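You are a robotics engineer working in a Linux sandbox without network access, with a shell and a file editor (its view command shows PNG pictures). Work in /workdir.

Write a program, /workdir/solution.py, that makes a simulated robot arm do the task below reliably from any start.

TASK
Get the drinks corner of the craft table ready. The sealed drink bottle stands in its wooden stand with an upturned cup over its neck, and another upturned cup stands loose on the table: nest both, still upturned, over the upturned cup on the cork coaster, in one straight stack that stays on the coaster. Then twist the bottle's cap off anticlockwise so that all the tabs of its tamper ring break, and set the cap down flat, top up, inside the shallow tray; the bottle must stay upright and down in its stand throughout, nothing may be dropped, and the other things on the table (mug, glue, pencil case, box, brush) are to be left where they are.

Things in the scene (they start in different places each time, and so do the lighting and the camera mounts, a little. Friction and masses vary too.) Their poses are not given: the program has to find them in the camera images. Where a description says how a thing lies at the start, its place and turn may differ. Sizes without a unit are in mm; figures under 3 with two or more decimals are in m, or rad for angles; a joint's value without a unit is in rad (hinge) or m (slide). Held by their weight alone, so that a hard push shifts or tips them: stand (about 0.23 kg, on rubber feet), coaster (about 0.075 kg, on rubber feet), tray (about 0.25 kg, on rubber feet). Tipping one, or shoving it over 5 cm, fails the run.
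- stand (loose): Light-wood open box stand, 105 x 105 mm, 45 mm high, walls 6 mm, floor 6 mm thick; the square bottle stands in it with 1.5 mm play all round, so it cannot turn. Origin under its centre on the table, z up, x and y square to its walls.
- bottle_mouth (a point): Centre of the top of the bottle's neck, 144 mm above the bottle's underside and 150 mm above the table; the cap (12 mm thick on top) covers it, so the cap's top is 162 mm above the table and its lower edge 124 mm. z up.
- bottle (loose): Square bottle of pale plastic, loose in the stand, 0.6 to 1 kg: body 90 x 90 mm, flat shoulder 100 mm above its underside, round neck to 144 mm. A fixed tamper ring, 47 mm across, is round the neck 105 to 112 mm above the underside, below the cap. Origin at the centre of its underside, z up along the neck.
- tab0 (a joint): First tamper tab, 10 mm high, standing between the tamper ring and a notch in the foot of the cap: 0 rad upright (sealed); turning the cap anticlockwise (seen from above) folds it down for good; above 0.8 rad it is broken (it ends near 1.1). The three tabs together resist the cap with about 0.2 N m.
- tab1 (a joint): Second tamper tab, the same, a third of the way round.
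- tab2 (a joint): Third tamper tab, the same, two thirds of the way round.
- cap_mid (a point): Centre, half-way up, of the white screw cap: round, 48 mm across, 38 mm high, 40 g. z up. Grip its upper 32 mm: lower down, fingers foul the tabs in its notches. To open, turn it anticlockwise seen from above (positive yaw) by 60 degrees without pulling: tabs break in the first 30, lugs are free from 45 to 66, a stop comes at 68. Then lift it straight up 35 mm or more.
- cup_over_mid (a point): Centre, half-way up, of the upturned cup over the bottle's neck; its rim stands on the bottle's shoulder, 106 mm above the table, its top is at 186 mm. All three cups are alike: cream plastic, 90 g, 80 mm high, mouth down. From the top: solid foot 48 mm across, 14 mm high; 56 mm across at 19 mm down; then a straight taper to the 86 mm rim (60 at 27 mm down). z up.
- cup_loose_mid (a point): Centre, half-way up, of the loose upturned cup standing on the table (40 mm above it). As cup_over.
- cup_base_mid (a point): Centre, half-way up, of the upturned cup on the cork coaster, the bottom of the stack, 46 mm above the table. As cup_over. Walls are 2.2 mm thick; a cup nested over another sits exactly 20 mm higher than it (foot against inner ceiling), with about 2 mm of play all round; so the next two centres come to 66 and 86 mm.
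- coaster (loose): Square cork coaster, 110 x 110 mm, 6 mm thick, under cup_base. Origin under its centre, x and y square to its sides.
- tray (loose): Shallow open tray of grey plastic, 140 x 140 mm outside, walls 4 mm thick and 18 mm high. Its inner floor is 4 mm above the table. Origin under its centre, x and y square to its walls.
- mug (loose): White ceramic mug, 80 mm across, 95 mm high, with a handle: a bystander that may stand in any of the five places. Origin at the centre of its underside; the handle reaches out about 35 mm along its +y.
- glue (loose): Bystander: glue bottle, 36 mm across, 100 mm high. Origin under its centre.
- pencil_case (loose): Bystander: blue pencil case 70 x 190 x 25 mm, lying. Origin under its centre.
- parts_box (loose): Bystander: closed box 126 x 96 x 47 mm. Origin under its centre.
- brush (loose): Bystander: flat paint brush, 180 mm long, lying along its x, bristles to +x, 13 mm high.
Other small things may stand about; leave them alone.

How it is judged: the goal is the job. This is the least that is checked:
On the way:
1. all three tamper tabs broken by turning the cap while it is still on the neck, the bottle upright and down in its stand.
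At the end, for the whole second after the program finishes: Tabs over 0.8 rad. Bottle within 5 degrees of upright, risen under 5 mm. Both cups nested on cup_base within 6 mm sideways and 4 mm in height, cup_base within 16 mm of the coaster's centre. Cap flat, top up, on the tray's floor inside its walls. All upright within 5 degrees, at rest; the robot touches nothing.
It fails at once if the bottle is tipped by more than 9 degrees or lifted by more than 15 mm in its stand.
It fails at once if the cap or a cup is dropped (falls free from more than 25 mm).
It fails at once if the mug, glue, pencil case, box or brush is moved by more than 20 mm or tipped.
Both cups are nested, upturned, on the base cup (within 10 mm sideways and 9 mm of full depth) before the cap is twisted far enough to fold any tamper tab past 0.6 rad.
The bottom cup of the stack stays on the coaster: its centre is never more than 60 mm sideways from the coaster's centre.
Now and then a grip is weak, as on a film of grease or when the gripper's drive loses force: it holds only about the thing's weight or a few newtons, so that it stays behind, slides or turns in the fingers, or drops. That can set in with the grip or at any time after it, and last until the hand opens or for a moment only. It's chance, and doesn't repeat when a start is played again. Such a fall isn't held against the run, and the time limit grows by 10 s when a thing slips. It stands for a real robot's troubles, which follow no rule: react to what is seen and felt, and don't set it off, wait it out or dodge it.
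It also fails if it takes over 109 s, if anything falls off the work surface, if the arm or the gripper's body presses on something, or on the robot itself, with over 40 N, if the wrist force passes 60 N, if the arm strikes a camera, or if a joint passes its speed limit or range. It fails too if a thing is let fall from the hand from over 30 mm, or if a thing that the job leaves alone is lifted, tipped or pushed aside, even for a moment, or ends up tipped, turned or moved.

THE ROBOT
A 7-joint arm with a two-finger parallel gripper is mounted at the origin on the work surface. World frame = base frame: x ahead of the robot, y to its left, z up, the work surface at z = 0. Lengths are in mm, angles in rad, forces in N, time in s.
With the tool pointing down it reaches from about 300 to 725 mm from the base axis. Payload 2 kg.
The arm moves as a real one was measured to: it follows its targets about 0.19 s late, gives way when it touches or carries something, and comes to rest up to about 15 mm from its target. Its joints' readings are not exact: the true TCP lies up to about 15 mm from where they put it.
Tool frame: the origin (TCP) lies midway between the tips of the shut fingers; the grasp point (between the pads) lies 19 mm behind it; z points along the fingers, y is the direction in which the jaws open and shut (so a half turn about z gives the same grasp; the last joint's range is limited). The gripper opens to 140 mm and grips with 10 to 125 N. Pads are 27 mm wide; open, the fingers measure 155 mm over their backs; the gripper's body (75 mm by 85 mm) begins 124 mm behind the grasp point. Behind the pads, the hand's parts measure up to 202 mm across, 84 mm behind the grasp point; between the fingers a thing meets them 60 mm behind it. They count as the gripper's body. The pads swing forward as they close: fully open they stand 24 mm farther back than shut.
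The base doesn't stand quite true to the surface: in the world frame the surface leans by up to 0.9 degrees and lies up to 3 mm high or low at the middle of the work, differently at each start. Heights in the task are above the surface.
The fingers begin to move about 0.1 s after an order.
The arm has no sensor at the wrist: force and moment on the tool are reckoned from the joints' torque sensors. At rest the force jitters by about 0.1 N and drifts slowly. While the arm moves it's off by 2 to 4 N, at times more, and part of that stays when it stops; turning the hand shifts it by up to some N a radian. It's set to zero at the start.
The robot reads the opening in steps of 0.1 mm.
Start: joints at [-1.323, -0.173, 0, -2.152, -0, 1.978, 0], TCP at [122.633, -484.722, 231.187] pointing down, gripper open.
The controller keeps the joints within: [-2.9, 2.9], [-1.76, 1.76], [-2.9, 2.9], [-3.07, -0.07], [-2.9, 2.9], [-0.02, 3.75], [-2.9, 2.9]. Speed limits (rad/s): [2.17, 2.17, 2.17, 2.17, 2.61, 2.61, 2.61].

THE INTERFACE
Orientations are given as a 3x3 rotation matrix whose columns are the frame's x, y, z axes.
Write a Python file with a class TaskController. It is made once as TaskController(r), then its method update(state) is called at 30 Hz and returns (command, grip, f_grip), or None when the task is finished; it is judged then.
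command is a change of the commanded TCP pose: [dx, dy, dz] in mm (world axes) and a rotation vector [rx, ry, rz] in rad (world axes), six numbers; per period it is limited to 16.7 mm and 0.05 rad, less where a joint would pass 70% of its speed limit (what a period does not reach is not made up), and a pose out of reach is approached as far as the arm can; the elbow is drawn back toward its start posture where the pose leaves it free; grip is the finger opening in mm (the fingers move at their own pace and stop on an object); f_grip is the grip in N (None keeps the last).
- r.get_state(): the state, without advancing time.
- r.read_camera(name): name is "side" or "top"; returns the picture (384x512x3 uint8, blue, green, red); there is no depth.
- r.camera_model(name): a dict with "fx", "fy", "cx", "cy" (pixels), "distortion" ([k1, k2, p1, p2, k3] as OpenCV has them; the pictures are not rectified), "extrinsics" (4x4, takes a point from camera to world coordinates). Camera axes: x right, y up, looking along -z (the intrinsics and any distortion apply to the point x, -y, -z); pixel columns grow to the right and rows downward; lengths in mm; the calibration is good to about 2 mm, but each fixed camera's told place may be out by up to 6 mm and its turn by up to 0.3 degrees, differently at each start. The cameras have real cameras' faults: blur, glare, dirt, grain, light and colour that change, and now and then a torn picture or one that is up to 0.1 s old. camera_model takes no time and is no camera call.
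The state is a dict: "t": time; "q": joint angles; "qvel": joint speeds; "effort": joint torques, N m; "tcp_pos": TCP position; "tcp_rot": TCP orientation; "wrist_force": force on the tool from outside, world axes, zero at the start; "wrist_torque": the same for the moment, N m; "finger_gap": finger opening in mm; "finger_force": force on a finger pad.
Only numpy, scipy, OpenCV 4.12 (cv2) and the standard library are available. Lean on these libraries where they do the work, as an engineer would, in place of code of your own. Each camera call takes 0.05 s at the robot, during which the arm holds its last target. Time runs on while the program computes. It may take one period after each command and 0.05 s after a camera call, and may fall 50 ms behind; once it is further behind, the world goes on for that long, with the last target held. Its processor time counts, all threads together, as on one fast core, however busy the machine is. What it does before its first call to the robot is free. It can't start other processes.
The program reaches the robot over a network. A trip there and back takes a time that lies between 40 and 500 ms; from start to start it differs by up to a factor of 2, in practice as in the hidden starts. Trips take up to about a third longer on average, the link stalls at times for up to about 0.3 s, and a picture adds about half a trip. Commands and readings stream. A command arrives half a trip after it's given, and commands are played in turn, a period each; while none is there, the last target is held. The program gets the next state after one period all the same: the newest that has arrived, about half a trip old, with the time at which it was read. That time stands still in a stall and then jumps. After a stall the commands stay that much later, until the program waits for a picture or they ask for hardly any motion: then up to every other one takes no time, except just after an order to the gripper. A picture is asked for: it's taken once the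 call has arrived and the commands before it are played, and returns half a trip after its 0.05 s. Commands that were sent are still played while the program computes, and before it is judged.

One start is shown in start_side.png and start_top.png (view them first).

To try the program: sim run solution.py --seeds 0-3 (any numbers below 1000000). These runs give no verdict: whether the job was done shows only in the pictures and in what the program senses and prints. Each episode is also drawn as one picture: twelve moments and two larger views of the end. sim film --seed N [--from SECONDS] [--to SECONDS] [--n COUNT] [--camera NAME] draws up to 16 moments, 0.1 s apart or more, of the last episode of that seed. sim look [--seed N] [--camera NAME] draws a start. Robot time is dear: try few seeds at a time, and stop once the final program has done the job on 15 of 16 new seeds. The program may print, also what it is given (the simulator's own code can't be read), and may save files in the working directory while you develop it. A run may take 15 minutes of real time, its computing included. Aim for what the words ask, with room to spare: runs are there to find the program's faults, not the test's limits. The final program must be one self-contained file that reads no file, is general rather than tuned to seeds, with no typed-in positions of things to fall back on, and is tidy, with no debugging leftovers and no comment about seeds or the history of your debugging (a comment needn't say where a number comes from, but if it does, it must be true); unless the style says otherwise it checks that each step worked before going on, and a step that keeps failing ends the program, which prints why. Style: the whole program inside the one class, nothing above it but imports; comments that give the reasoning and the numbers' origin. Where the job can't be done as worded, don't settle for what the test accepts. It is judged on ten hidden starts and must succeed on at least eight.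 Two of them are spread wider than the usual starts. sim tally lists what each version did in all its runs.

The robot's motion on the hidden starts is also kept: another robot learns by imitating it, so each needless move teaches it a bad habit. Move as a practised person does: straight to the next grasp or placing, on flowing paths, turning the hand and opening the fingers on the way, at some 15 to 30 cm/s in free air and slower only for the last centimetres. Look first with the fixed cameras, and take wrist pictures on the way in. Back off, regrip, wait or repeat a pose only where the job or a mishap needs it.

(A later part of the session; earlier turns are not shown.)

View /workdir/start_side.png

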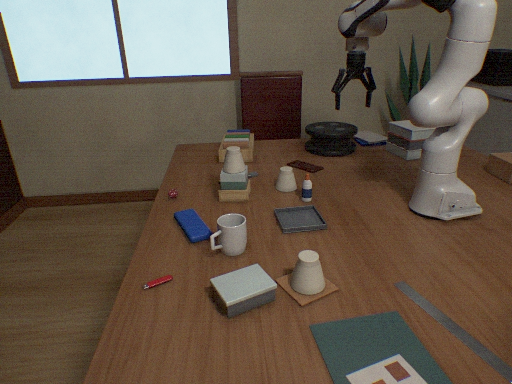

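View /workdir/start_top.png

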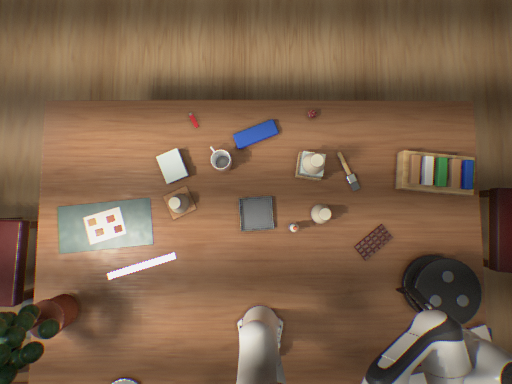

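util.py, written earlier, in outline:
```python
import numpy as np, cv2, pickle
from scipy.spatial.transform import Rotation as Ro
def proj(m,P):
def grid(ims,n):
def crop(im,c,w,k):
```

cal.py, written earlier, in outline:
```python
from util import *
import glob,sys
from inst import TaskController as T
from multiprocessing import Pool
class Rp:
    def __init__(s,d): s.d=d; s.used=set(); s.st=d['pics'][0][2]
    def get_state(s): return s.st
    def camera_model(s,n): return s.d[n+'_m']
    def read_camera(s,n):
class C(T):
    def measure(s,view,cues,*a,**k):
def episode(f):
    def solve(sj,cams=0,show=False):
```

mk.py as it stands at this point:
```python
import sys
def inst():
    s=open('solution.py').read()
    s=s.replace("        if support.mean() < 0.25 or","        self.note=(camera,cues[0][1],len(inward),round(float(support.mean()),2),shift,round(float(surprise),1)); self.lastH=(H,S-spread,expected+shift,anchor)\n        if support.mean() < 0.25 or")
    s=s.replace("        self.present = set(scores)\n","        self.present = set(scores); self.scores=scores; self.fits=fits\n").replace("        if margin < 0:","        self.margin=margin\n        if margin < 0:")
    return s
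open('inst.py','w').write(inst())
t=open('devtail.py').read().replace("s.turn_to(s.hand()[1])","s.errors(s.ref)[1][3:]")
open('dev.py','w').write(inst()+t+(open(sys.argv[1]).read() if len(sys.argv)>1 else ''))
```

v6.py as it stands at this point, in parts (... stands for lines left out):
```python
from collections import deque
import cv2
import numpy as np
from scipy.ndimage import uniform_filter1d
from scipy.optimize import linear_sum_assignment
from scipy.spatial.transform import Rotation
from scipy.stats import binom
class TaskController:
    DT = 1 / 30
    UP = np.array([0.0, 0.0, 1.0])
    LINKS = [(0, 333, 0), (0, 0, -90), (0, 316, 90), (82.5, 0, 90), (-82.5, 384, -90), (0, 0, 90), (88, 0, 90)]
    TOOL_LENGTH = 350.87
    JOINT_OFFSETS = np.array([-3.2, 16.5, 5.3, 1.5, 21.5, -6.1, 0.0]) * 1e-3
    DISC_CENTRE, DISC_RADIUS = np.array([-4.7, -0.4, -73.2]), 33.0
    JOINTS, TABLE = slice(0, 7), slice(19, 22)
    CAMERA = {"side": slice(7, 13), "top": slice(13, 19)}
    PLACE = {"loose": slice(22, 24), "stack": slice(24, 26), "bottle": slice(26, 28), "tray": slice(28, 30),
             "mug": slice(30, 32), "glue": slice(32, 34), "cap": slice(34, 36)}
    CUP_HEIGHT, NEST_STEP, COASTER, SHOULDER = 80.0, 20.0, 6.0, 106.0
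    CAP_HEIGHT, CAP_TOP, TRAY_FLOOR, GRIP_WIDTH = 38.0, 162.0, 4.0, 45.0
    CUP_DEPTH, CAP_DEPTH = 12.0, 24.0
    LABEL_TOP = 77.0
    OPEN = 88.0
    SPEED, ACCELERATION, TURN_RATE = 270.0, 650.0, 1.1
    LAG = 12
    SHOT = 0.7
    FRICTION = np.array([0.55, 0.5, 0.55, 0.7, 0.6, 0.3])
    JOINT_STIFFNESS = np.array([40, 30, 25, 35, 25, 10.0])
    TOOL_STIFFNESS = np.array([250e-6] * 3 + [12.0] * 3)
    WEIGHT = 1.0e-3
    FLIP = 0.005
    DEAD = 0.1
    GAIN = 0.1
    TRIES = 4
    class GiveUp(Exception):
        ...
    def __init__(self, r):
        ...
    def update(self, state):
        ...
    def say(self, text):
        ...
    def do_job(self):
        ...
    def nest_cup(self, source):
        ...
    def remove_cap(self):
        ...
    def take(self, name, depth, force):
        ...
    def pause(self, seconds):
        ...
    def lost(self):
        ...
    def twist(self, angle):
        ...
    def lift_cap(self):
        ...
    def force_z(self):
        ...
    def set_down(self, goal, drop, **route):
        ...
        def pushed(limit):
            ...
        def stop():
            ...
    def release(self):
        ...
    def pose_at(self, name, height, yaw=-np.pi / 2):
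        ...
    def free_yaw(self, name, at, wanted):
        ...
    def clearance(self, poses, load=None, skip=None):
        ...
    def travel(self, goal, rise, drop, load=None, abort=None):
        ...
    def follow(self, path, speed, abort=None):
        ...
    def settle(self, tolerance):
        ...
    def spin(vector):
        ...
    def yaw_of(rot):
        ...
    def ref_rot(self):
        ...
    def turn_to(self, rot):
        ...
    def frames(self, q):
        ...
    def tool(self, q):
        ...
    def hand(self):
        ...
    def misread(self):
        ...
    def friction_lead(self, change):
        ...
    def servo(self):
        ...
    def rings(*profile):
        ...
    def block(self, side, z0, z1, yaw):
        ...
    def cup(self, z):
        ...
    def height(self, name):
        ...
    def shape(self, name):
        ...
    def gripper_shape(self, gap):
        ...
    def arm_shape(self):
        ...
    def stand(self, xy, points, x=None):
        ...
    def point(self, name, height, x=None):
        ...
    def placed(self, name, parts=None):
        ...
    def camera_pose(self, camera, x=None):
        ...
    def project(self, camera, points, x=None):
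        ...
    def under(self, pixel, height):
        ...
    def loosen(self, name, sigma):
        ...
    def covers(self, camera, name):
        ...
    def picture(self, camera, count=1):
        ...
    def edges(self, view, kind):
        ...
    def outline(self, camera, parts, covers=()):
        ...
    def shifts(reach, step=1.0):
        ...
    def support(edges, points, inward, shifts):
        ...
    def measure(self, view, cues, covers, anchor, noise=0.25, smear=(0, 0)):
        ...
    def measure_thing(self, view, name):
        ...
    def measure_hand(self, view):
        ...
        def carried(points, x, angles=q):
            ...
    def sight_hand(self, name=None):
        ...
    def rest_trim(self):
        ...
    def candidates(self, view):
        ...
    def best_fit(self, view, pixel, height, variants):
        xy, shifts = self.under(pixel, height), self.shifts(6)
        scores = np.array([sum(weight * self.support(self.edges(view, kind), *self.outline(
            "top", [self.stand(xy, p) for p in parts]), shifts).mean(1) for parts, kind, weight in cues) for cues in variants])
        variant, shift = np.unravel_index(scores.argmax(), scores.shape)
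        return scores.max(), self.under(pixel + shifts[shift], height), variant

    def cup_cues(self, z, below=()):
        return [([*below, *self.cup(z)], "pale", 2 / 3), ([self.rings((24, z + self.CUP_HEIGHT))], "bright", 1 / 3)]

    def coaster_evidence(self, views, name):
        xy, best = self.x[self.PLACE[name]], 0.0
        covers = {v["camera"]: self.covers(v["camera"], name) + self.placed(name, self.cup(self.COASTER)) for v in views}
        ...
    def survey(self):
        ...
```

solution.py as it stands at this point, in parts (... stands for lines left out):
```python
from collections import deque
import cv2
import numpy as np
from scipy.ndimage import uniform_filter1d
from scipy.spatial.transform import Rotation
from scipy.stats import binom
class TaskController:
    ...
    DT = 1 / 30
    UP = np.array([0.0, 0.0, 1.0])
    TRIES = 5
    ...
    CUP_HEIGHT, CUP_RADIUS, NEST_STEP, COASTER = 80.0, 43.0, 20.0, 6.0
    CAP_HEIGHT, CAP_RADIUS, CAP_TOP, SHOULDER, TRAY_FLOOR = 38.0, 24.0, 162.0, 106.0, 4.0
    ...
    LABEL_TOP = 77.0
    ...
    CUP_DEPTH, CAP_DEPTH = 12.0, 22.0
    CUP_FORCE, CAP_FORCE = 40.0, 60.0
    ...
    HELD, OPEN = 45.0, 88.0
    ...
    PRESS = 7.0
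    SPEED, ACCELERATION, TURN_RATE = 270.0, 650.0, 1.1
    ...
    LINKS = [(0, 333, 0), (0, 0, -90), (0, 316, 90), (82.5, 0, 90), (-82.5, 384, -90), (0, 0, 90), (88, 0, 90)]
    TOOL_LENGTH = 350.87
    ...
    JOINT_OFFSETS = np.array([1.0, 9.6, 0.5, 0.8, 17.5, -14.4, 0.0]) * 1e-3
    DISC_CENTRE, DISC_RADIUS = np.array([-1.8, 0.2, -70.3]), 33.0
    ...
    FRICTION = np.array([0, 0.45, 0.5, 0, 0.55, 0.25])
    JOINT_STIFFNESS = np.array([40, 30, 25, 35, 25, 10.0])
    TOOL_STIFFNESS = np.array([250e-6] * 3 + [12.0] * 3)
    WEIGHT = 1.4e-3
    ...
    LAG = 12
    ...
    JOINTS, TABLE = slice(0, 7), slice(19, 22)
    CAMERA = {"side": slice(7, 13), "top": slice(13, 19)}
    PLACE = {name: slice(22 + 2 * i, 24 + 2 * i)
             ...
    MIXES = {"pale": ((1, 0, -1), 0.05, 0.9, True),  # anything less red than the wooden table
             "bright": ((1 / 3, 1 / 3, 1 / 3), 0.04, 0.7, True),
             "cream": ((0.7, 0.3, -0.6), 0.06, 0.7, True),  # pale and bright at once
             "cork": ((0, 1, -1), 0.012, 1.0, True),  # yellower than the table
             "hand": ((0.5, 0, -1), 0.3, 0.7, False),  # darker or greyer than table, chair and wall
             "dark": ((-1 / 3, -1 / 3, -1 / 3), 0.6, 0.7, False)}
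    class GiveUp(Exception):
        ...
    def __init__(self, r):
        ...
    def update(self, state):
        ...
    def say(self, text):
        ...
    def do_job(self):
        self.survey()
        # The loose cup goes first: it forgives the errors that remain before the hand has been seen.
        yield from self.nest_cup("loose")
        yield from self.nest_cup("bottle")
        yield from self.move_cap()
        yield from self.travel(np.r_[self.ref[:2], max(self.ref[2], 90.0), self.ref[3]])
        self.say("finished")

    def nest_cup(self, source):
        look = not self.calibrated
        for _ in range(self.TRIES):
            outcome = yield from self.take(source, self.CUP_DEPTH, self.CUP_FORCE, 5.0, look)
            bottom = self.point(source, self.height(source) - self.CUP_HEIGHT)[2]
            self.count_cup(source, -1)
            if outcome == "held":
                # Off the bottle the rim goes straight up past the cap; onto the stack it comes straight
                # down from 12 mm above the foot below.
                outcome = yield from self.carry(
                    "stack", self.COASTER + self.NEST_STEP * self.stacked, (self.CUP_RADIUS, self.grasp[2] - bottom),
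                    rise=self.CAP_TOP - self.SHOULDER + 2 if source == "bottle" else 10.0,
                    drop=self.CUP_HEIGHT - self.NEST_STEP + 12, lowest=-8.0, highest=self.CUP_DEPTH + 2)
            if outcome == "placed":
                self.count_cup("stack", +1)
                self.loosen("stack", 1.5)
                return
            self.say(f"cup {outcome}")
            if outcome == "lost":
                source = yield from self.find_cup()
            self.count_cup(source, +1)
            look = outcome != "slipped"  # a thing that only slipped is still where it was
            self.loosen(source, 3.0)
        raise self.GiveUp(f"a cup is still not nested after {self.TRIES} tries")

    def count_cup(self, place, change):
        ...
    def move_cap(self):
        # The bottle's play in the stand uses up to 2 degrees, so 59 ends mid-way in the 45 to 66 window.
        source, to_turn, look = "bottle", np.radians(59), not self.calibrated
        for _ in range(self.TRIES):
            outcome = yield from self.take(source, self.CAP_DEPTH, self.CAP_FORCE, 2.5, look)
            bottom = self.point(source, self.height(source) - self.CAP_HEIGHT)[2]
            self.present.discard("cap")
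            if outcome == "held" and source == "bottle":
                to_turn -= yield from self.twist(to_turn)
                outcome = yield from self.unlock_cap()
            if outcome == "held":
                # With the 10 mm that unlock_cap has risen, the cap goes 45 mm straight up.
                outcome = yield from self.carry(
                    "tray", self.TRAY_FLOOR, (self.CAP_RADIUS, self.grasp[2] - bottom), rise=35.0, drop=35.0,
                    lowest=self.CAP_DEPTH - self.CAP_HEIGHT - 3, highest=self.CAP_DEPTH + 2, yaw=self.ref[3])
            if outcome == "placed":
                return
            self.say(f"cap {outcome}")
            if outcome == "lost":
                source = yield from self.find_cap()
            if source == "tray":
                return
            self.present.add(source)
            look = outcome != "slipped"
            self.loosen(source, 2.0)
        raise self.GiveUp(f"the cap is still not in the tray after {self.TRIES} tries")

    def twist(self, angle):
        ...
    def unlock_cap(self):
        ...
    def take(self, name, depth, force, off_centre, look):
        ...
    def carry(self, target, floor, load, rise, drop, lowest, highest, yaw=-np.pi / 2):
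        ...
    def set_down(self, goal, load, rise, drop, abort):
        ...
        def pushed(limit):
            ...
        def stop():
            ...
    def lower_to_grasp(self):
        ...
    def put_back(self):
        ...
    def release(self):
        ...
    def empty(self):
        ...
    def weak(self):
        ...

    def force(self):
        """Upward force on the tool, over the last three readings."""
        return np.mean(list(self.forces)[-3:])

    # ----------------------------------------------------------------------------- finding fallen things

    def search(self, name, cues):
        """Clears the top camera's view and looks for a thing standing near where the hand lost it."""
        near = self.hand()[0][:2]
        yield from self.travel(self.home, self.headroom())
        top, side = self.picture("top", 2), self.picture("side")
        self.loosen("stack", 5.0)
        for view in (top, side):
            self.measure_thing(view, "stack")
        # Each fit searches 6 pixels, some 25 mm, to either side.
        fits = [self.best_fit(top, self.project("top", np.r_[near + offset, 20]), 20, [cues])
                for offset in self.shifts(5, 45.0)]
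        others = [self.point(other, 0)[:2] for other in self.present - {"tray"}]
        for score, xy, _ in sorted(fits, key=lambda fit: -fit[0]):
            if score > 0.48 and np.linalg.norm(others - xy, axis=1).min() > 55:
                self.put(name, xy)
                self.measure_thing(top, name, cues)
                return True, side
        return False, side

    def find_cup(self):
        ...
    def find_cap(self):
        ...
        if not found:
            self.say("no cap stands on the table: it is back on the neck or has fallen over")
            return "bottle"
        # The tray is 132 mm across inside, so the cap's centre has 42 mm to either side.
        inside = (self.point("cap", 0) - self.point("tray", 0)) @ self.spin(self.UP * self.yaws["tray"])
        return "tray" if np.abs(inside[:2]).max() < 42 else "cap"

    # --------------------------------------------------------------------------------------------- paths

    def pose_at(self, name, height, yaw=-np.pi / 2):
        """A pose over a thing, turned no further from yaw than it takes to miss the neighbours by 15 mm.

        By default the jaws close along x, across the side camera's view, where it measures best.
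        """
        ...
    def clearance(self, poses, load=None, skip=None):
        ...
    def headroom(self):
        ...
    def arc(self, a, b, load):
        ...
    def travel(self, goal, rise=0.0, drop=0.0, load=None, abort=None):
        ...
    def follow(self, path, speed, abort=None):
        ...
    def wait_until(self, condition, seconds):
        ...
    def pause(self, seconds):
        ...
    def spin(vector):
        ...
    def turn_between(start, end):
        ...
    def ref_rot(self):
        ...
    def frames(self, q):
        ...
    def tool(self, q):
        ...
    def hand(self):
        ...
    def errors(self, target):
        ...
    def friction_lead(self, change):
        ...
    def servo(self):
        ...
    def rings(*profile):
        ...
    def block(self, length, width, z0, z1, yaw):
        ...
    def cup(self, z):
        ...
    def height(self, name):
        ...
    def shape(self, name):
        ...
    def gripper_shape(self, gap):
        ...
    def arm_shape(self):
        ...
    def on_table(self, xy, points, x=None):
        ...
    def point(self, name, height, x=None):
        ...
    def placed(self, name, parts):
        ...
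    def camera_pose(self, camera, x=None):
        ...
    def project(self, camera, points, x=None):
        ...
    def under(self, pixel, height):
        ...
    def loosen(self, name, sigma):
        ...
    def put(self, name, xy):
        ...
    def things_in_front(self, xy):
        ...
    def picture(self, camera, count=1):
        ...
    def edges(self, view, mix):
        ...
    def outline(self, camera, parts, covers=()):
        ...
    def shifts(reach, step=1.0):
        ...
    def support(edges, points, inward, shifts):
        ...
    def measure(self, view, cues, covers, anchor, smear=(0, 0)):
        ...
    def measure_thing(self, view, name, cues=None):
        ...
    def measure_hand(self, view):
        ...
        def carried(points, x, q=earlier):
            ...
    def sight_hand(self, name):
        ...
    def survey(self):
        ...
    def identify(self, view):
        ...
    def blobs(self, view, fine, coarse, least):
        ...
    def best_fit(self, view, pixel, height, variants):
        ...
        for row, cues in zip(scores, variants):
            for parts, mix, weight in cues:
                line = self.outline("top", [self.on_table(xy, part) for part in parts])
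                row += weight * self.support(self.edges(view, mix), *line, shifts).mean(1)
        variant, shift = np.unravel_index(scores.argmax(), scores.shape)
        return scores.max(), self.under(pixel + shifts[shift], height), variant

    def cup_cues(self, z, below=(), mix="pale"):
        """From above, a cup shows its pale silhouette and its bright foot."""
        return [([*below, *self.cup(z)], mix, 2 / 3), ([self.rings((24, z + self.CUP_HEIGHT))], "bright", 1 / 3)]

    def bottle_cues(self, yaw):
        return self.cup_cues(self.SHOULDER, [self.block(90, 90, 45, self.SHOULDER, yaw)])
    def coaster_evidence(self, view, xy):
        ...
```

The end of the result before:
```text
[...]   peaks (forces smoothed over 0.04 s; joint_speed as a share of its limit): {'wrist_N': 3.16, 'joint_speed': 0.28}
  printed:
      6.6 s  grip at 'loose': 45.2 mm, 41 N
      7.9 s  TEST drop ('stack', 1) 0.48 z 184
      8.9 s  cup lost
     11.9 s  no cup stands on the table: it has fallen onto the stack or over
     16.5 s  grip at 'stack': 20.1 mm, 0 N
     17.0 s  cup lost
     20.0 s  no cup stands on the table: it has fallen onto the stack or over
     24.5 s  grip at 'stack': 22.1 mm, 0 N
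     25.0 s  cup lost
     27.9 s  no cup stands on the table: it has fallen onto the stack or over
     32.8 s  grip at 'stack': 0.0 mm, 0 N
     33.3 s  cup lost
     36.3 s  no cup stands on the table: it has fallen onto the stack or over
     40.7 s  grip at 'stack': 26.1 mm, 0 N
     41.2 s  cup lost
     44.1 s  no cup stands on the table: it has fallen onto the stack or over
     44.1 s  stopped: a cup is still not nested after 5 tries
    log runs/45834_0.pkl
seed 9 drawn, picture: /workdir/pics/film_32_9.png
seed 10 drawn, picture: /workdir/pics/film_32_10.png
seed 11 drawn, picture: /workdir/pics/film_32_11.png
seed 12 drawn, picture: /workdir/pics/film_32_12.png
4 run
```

```bash
cd /workdir; cat > ends.py <<'E'
from util import *
import sys
ims=[]
for f in sys.argv[1:]:
    d=pickle.load(open(f,'rb'))
    ims+=[cv2.resize(d['end'][1][90:290,120:390],(540,400),interpolation=cv2.INTER_CUBIC),cv2.resize(d['end'][0][110:330,130:350],(400,400),interpolation=cv2.INTER_CUBIC)]
cv2.imwrite('m.png',grid([np.hstack(ims[i:i+2]) for i in range(0,len(ims),2)],2))
E
python3 ends.py runs/62939_0.pkl runs/89652_0.pkl runs/39290_0.pkl runs/45834_0.pkl; sim film --seed 11 --from 37.7 --to 39.2 --n 12 --camera side
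```

View /workdir/m.png

```text
picture: /workdir/pics/part_1_11.png
```

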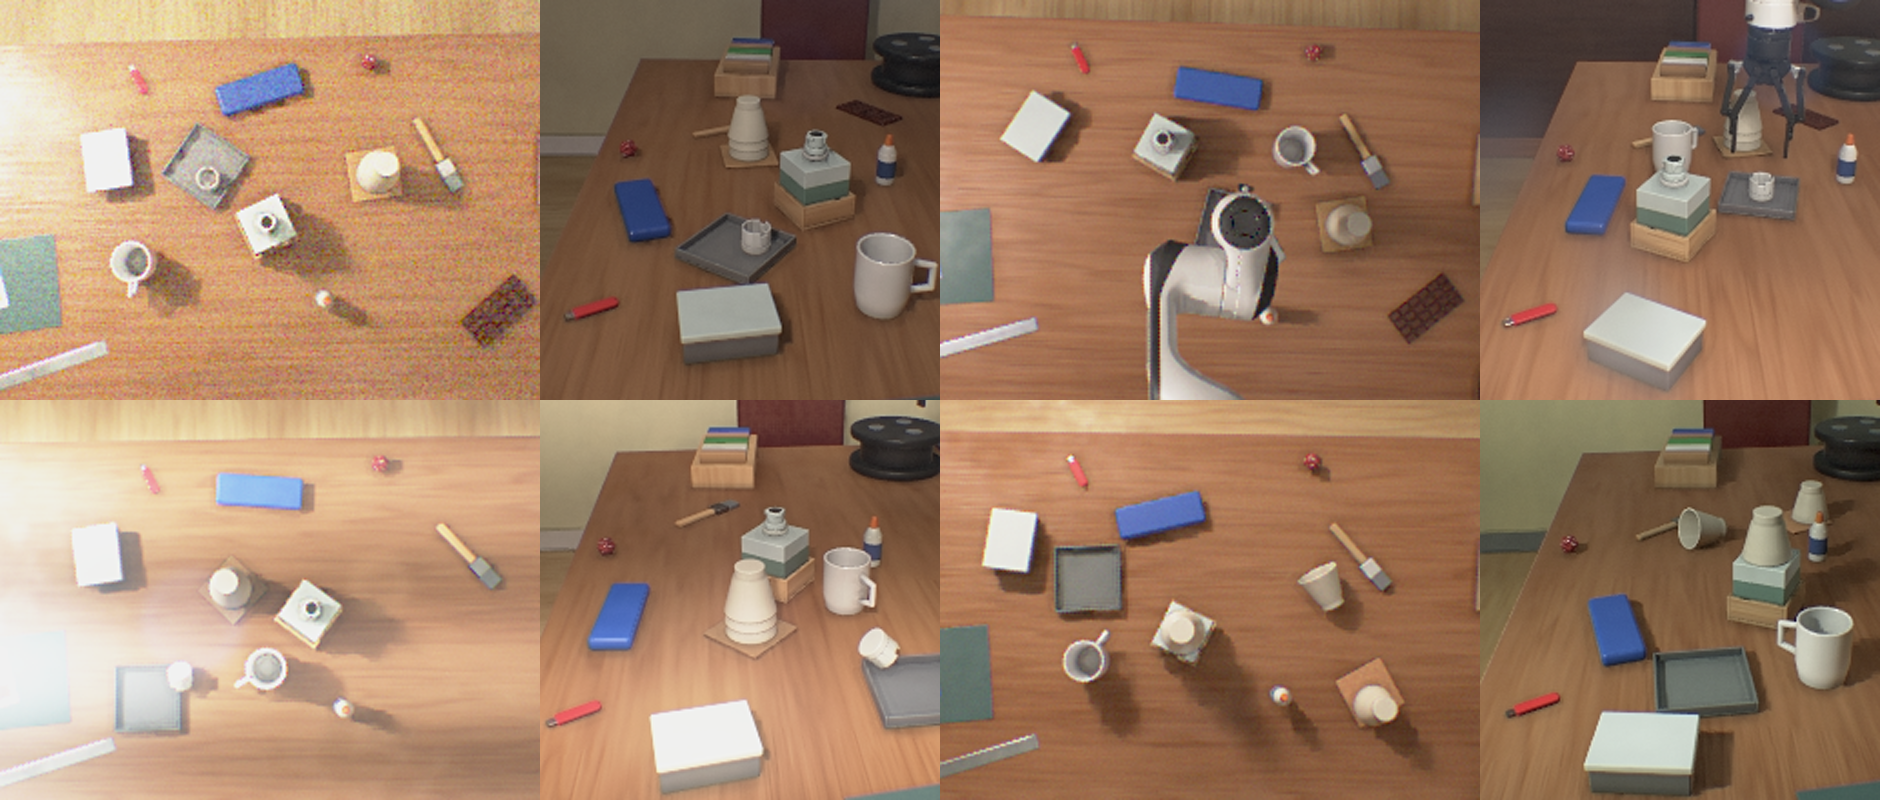

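```bash
cd /workdir; cat > capx.py <<'E'
from cal import *
ims=[]
for f in('62939_0','89652_0','39290_0','45834_0'):
    d=pickle.load(open('runs/%s.pkl'%f,'rb')); r=Rp(d); c=T(r); c.survey(); c.x=d['x']
    ts=[t for t,s in d['says'] if s=='cap lost']
    if not ts: continue
    P=[p for p in d['pics'] if p[2]['t']>ts[0] and p[0]=='top'][:2]; it=iter(P); r.read_camera=lambda n:next(it)[1]; v=c.picture('top',2)
    near=[l for l in d['log'] if l['t']<=ts[0]][-1]['true'][:2]
    for name,cues in(('cream',[(c.shape('cap'),'cream',.5),([c.rings((24,38))],'bright',.5)]),('bright',[(c.shape('cap'),'bright',.5),([c.rings((24,38))],'bright',.5)])):
        fits=sorted([c.best_fit(v,c.project('top',np.r_[near+o,20]),20,[cues]) for o in c.shifts(5,45.)],key=lambda a:-a[0]); others=np.array([c.point(o,0)[:2] for o in c.present-{'tray'}]); ok=[a for a in fits if np.linalg.norm(others-a[1],axis=1).min()>55]
        b=ok[0]; print(f,name,round(b[0],2),b[1],'next',round(max(a[0] for a in ok if np.linalg.norm(a[1]-b[1])>30),2))
    for nm,xy,z in(('cap',b[1],38),('foot',c.x[24:26],126)):
        print('   ',nm,[round(float(-c.support(c.edges(v,'bright'),*c.outline('top',[c.on_table(xy,c.rings((rr,z)))]),c.shifts(1,.5)).mean(1).min()),2) for rr in(12,14,16,18)])
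        ims.append(crop(v['image'].astype(np.uint8),c.project('top',np.r_[xy,z]),40,8)[0])
cv2.imwrite('m.png',grid(ims,6))
E
python3 capx.py
```

View /workdir/m.png

```text
62939_0 cream 0.36 [633.86 316.75] next 0.36
62939_0 bright 0.47 [629.54 136.71] next 0.43
    cap [0.5, 0.55, 0.61, 0.56]
    foot [-0.01, -0.05, -0.17, -0.33]
89652_0 cream 0.74 [ 497.3  -178.23] next 0.32
89652_0 bright 0.76 [ 497.3  -178.23] next 0.33
    cap [0.42, 0.48, 0.52, 0.37]
    foot [0.09, 0.03, -0.15, -0.33]
39290_0 cream 0.29 [414.61 209.21] next 0.25
39290_0 bright 0.34 [414.61 209.21] next 0.28
    cap [-0.05, -0.06, -0.08, -0.11]
    foot [0.03, 0.01, -0.06, -0.17]
```

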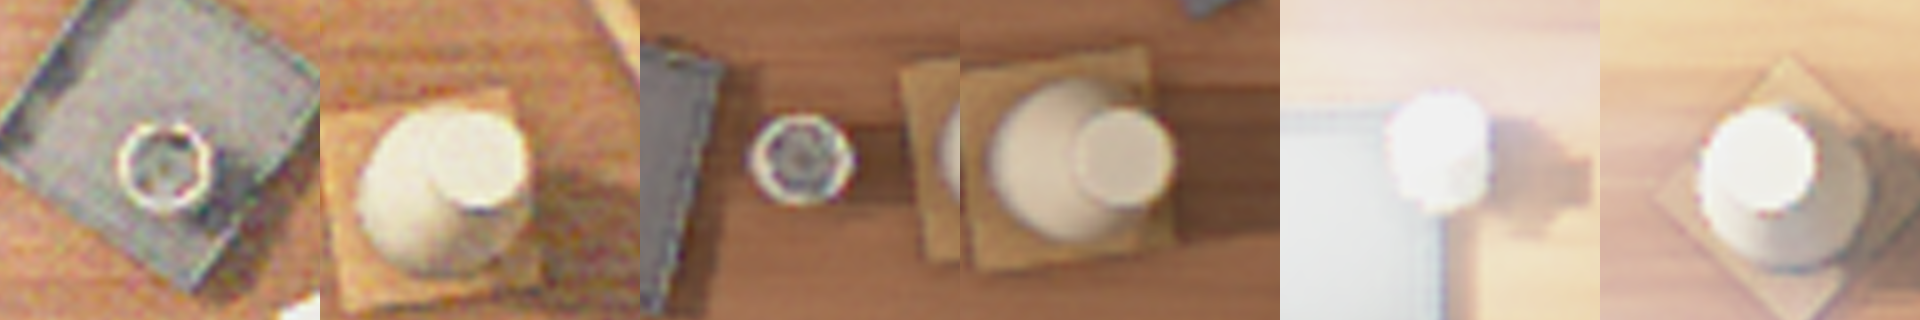

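```bash
cd /workdir; python3 - <<'E'
s=open('solution.py').read()
def R(a,b):
    global s
    assert s.count(a)==1,a
    s=s.replace(a,b)
a=s.index("    def search(self"); b=s.index("    # --------------------------------------------------------------------------------------------- paths")
s=s[:a]+'''    def search(self, name):
        """Clears the top camera's view and looks for the cup or cap standing near where the hand lost it.

        Returns whether it is there, and the two views.
        """
        near = self.hand()[0][:2]
        yield from self.travel(self.home, self.headroom())
        top, side = self.picture("top", 2), self.picture("side")
        self.loosen("stack", 10.0)
        for view in (top, side):
            self.measure_thing(view, "stack")
        # Brightness is tried as well as paleness, because it may have landed in the grey tray.
        lid = [self.rings((self.CAP_RADIUS, self.height(name)))]
        variants = [[(self.shape(name), mix, 0.6), (lid, "bright", 0.4)] for mix in ("cream", "bright")]
        # Each fit searches 6 pixels, some 25 mm, to either side.
        fits = [self.best_fit(top, self.project("top", np.r_[near + offset, 20]), 20, variants)
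                for offset in self.shifts(5, 45.0)]
        others = [self.point(other, 0)[:2] for other in self.present - {"tray"}]
        for score, xy, variant in sorted(fits, key=lambda fit: -fit[0]):
            if score > 0.45 and np.linalg.norm(others - xy, axis=1).min() > 55:
                self.put(name, xy)
                self.measure_thing(top, name, variants[variant])
                return True, top, side
        return False, top, side

    def shows(self, view, name, parts, mix, covers=(), sign=1):
        """The best support for an outline at a thing's place, give or take two pixels."""
        line = self.outline(view["camera"], self.placed(name, parts), self.placed(name, covers))
        return (sign * self.support(self.edges(view, mix), *line, self.shifts(2))).mean(1).max()

    def find_cup(self, source):
        """Returns where the lost cup is. The next grip then proves it, the stack's height included."""
        found, _, side = yield from self.search("loose")
        if found:
            return "loose"
        body = self.shape("bottle")[:1]
        if not self.cup_on_bottle and self.shows(side, "bottle", self.cup(self.SHOULDER), "cream", body) > 0.4:
            return "bottle"
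        if source == "stack":
            raise self.GiveUp("the lost cup stands nowhere; it must have toppled, and I cannot right it")
        return "stack"

    def find_cap(self):
        """Returns where the lost cap is."""
        over_neck = np.linalg.norm(self.hand()[0][:2] - self.point("bottle", self.CAP_TOP)[:2]) < 40
        found, top, _ = yield from self.search("cap")
        # A white lid has no edge 16 mm from its centre; the open neck and the cap's mouth are dark within.
        hollow = lambda name, height: self.shows(top, name, [self.rings((16, height))], "bright", sign=-1) > 0.35
        if found and not hollow("cap", self.CAP_HEIGHT):
            # The tray is 132 mm across inside, so the cap's centre has 42 mm to either side.
            inside = (self.point("cap", 0) - self.point("tray", 0)) @ self.spin(self.UP * self.yaws["tray"])
            return "tray" if np.abs(inside[:2]).max() < 42 else "cap"
        if over_neck and not hollow("bottle", self.CAP_TOP - 12):
            return "bottle"
        raise self.GiveUp("the lost cap stands nowhere top up; it must have toppled, and I cannot right it")

    def slide_stack(self, spot):
        """Holding the top cup, which holds the others captive, slides a knocked stack back to its spot."""
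        shift = spot - self.x[self.PLACE["stack"]]
        if np.linalg.norm(shift) > 6:
            yield from self.follow(np.linspace(self.ref, self.ref + [*shift, 0, 0], 20), 40.0, self.weak)
            self.x[self.PLACE["stack"]] += self.ref[:2] - self.grasp[:2]
            self.grasp[:2] = self.ref[:2]

'''+s[b:]
R("source = yield from self.find_cup()","source = yield from self.find_cup(source)")
R('''            if outcome == "held":
                # Off the bottle''','''            if outcome == "held" and source == "stack":
                yield from self.slide_stack(spot)
            if outcome == "held":
                # Off the bottle''')
R('''        yield from self.nest_cup("loose")
        yield from self.nest_cup("bottle")
''','''        spot = self.x[self.PLACE["stack"]].copy()
        yield from self.nest_cup("loose", spot)
        yield from self.nest_cup("bottle", spot)
''')
R('''    def nest_cup(self, source):
''','''    def nest_cup(self, source, spot):
        """Brings the cup at source onto the stack, whose place on the coaster is spot."""
''')
R('def cup_cues(self, z, below=(), mix="pale")','def cup_cues(self, z, below=())'); R('*self.cup(z)], mix, 2 / 3)','*self.cup(z)], "pale", 2 / 3)')
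open('solution.py','w').write(s)
E
python3 mk.py; sim run dev.py --seeds 100-111 | grep -v drawn > b1.txt; cat b1.txt | cut -c1-130
```

```text
seed 100: ran (32.23 s, 0.47 s of it while the program computed)
  peaks (forces smoothed over 0.04 s; joint_speed as a share of its limit): {'wrist_N': 6.91, 'joint_speed': 0.43}
  printed:
      6.5 s  grip at 'loose': 45.2 mm, 41 N
     11.2 s  set down on 'stack', -0.8 mm from the expected height
     14.8 s  grip at 'bottle': 45.0 mm, 40 N
     18.0 s  set down on 'stack', -0.8 mm from the expected height
     21.8 s  grip at 'bottle': 44.6 mm, 60 N
     22.4 s  cap slipped
     23.4 s  grip at 'bottle': 44.6 mm, 59 N
     28.7 s  set down on 'tray', +0.4 mm from the expected height
     30.1 s  finished
    log runs/77164_0.pkl
seed 101: ran (28.89 s, 0.5 s of it while the program computed)
  peaks (forces smoothed over 0.04 s; joint_speed as a share of its limit): {'wrist_N': 5.89, 'joint_speed': 0.43}
  printed:
      6.6 s  grip at 'loose': 45.1 mm, 41 N
      9.8 s  set down on 'stack', -0.6 mm from the expected height
     13.9 s  grip at 'bottle': 45.1 mm, 41 N
     17.3 s  set down on 'stack', -2.2 mm from the expected height
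     20.6 s  grip at 'bottle': 44.6 mm, 59 N
     25.8 s  set down on 'tray', +0.3 mm from the expected height
     27.1 s  finished
    log runs/36908_0.pkl
seed 102: ran (33.59 s, 0.44 s of it while the program computed)
  peaks (forces smoothed over 0.04 s; joint_speed as a share of its limit): {'wrist_N': 8.39, 'joint_speed': 0.42}
  printed:
      7.1 s  grip at 'loose': 44.8 mm, 39 N
     10.3 s  set down on 'stack', -0.9 mm from the expected height
     14.4 s  grip at 'bottle': 45.0 mm, 40 N
     17.7 s  set down on 'stack', -1.8 mm from the expected height
     21.9 s  grip at 'bottle': 44.6 mm, 60 N
     22.5 s  cap slipped
     23.4 s  grip at 'bottle': 44.6 mm, 60 N
     30.0 s  set down on 'tray', -2.1 mm from the expected height
     31.5 s  finished
    log runs/48910_0.pkl
seed 103: ran (27.85 s, 0.47 s of it while the program computed)
  peaks (forces smoothed over 0.04 s; joint_speed as a share of its limit): {'wrist_N': 8.5, 'joint_speed': 0.44}
  printed:
      6.2 s  grip at 'loose': 44.8 mm, 40 N
      9.1 s  set down on 'stack', +0.7 mm from the expected height
     12.7 s  grip at 'bottle': 45.0 mm, 40 N
     15.9 s  set down on 'stack', -0.3 mm from the expected height
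     19.5 s  grip at 'bottle': 44.5 mm, 59 N
     24.7 s  set down on 'tray', +1.8 mm from the expected height
     26.0 s  finished
    log runs/51767_0.pkl
seed 104: ran (34.36 s, 0.47 s of it while the program computed)
  peaks (forces smoothed over 0.04 s; joint_speed as a share of its limit): {'wrist_N': 7.35, 'joint_speed': 0.44}
  printed:
      8.2 s  grip at 'loose': 45.3 mm, 41 N
     11.6 s  set down on 'stack', -0.1 mm from the expected height
     15.9 s  grip at 'bottle': 45.2 mm, 41 N
     20.2 s  set down on 'stack', -1.9 mm from the expected height
     25.0 s  grip at 'bottle': 44.8 mm, 59 N
     30.8 s  set down on 'tray', -0.0 mm from the expected height
     32.2 s  finished
    log runs/82042_0.pkl
seed 105: ran (31.22 s, 0.43 s of it while the program computed)
  peaks (forces smoothed over 0.04 s; joint_speed as a share of its limit): {'wrist_N': 6.87, 'joint_speed': 0.42}
  printed:
      5.3 s  grip at 'loose': 45.3 mm, 40 N
     10.2 s  set down on 'stack', -3.4 mm from the expected height
     14.5 s  grip at 'bottle': 45.3 mm, 40 N
     18.3 s  set down on 'stack', -2.4 mm from the expected height
     22.2 s  grip at 'bottle': 44.8 mm, 59 N
     27.8 s  set down on 'tray', +1.1 mm from the expected height
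     29.2 s  finished
    log runs/53496_0.pkl
seed 106: ran (34.18 s, 0.44 s of it while the program computed)
  peaks (forces smoothed over 0.04 s; joint_speed as a share of its limit): {'wrist_N': 10.18, 'joint_speed': 0.43}
  printed:
      7.3 s  grip at 'loose': 45.3 mm, 41 N
     11.0 s  set down on 'stack', -1.5 mm from the expected height
     15.5 s  grip at 'bottle': 45.3 mm, 40 N
     20.1 s  set down on 'stack', -2.8 mm from the expected height
     24.8 s  grip at 'bottle': 44.8 mm, 59 N
     30.9 s  set down on 'tray', -1.0 mm from the expected height
     32.3 s  finished
    log runs/35683_0.pkl
seed 107: ran (36.11 s, 0.46 s of it while the program computed)
  peaks (forces smoothed over 0.04 s; joint_speed as a share of its limit): {'wrist_N': 7.91, 'joint_speed': 0.43}
  printed:
      7.0 s  grip at 'loose': 45.1 mm, 41 N
      7.7 s  cup slipped
      9.2 s  grip at 'loose': 44.8 mm, 41 N
     12.6 s  set down on 'stack', +1.2 mm from the expected height
     17.0 s  grip at 'bottle': 45.2 mm, 40 N
     17.7 s  cup slipped
     18.6 s  grip at 'bottle': 45.2 mm, 40 N
     22.9 s  set down on 'stack', -0.7 mm from the expected height
     27.3 s  grip at 'bottle': 44.8 mm, 59 N
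     32.6 s  set down on 'tray', -0.2 mm from the expected height
     34.0 s  finished
    log runs/49769_0.pkl
seed 108: ran (32.02 s, 0.46 s of it while the program computed)
  peaks (forces smoothed over 0.04 s; joint_speed as a share of its limit): {'wrist_N': 7.36, 'joint_speed': 0.41}
  printed:
      7.7 s  grip at 'loose': 45.3 mm, 40 N
     11.9 s  set down on 'stack', -0.0 mm from the expected height
     15.5 s  grip at 'bottle': 45.2 mm, 40 N
     18.6 s  set down on 'stack', -1.6 mm from the expected height
     22.1 s  grip at 'bottle': 44.7 mm, 59 N
     28.4 s  set down on 'tray', -2.9 mm from the expected height
     29.8 s  finished
    log runs/50865_0.pkl
seed 109: ran (30.51 s, 0.46 s of it while the program computed)
  peaks (forces smoothed over 0.04 s; joint_speed as a share of its limit): {'wrist_N': 7.2, 'joint_speed': 0.43}
  printed:
      6.2 s  grip at 'loose': 45.2 mm, 40 N
     11.1 s  set down on 'stack', -2.1 mm from the expected height
     14.9 s  grip at 'bottle': 45.2 mm, 40 N
     18.0 s  set down on 'stack', -1.4 mm from the expected height
     21.7 s  grip at 'bottle': 44.7 mm, 59 N
     27.3 s  set down on 'tray', +2.2 mm from the expected height
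     28.6 s  finished
    log runs/48553_0.pkl
seed 110: ran (28.82 s, 0.51 s of it while the program computed)
  peaks (forces smoothed over 0.04 s; joint_speed as a share of its limit): {'wrist_N': 8.97, 'joint_speed': 0.42}
  printed:
      6.0 s  grip at 'loose': 45.1 mm, 40 N
      9.3 s  set down on 'stack', +0.9 mm from the expected height
     12.7 s  grip at 'bottle': 45.1 mm, 41 N
     16.0 s  set down on 'stack', -0.6 mm from the expected height
     19.7 s  grip at 'bottle': 44.7 mm, 59 N
     25.5 s  set down on 'tray', +1.1 mm from the expected height
     26.8 s  finished
    log runs/36544_0.pkl
seed 111: ran (44.05 s, 0.49 s of it while the program computed)
  peaks (forces smoothed over 0.04 s; joint_speed as a share of its limit): {'wrist_N': 6.97, 'joint_speed': 0.52}
  printed:
      8.5 s  grip at 'loose': 45.2 mm, 41 N
     12.8 s  set down on 'stack', +1.1 mm from the expected height
     16.6 s  grip at 'bottle': 45.2 mm, 40 N
     19.8 s  set down on 'stack', -1.2 mm from the expected height
     23.7 s  grip at 'bottle': 44.8 mm, 59 N
     25.3 s  cap slipped
     31.1 s  grip at 'bottle': 44.7 mm, 59 N
     33.3 s  cap still locked
     35.5 s  cap still locked
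     40.5 s  set down on 'tray', +1.4 mm from the expected height
     41.9 s  finished
    log runs/81188_0.pkl
12 run
```

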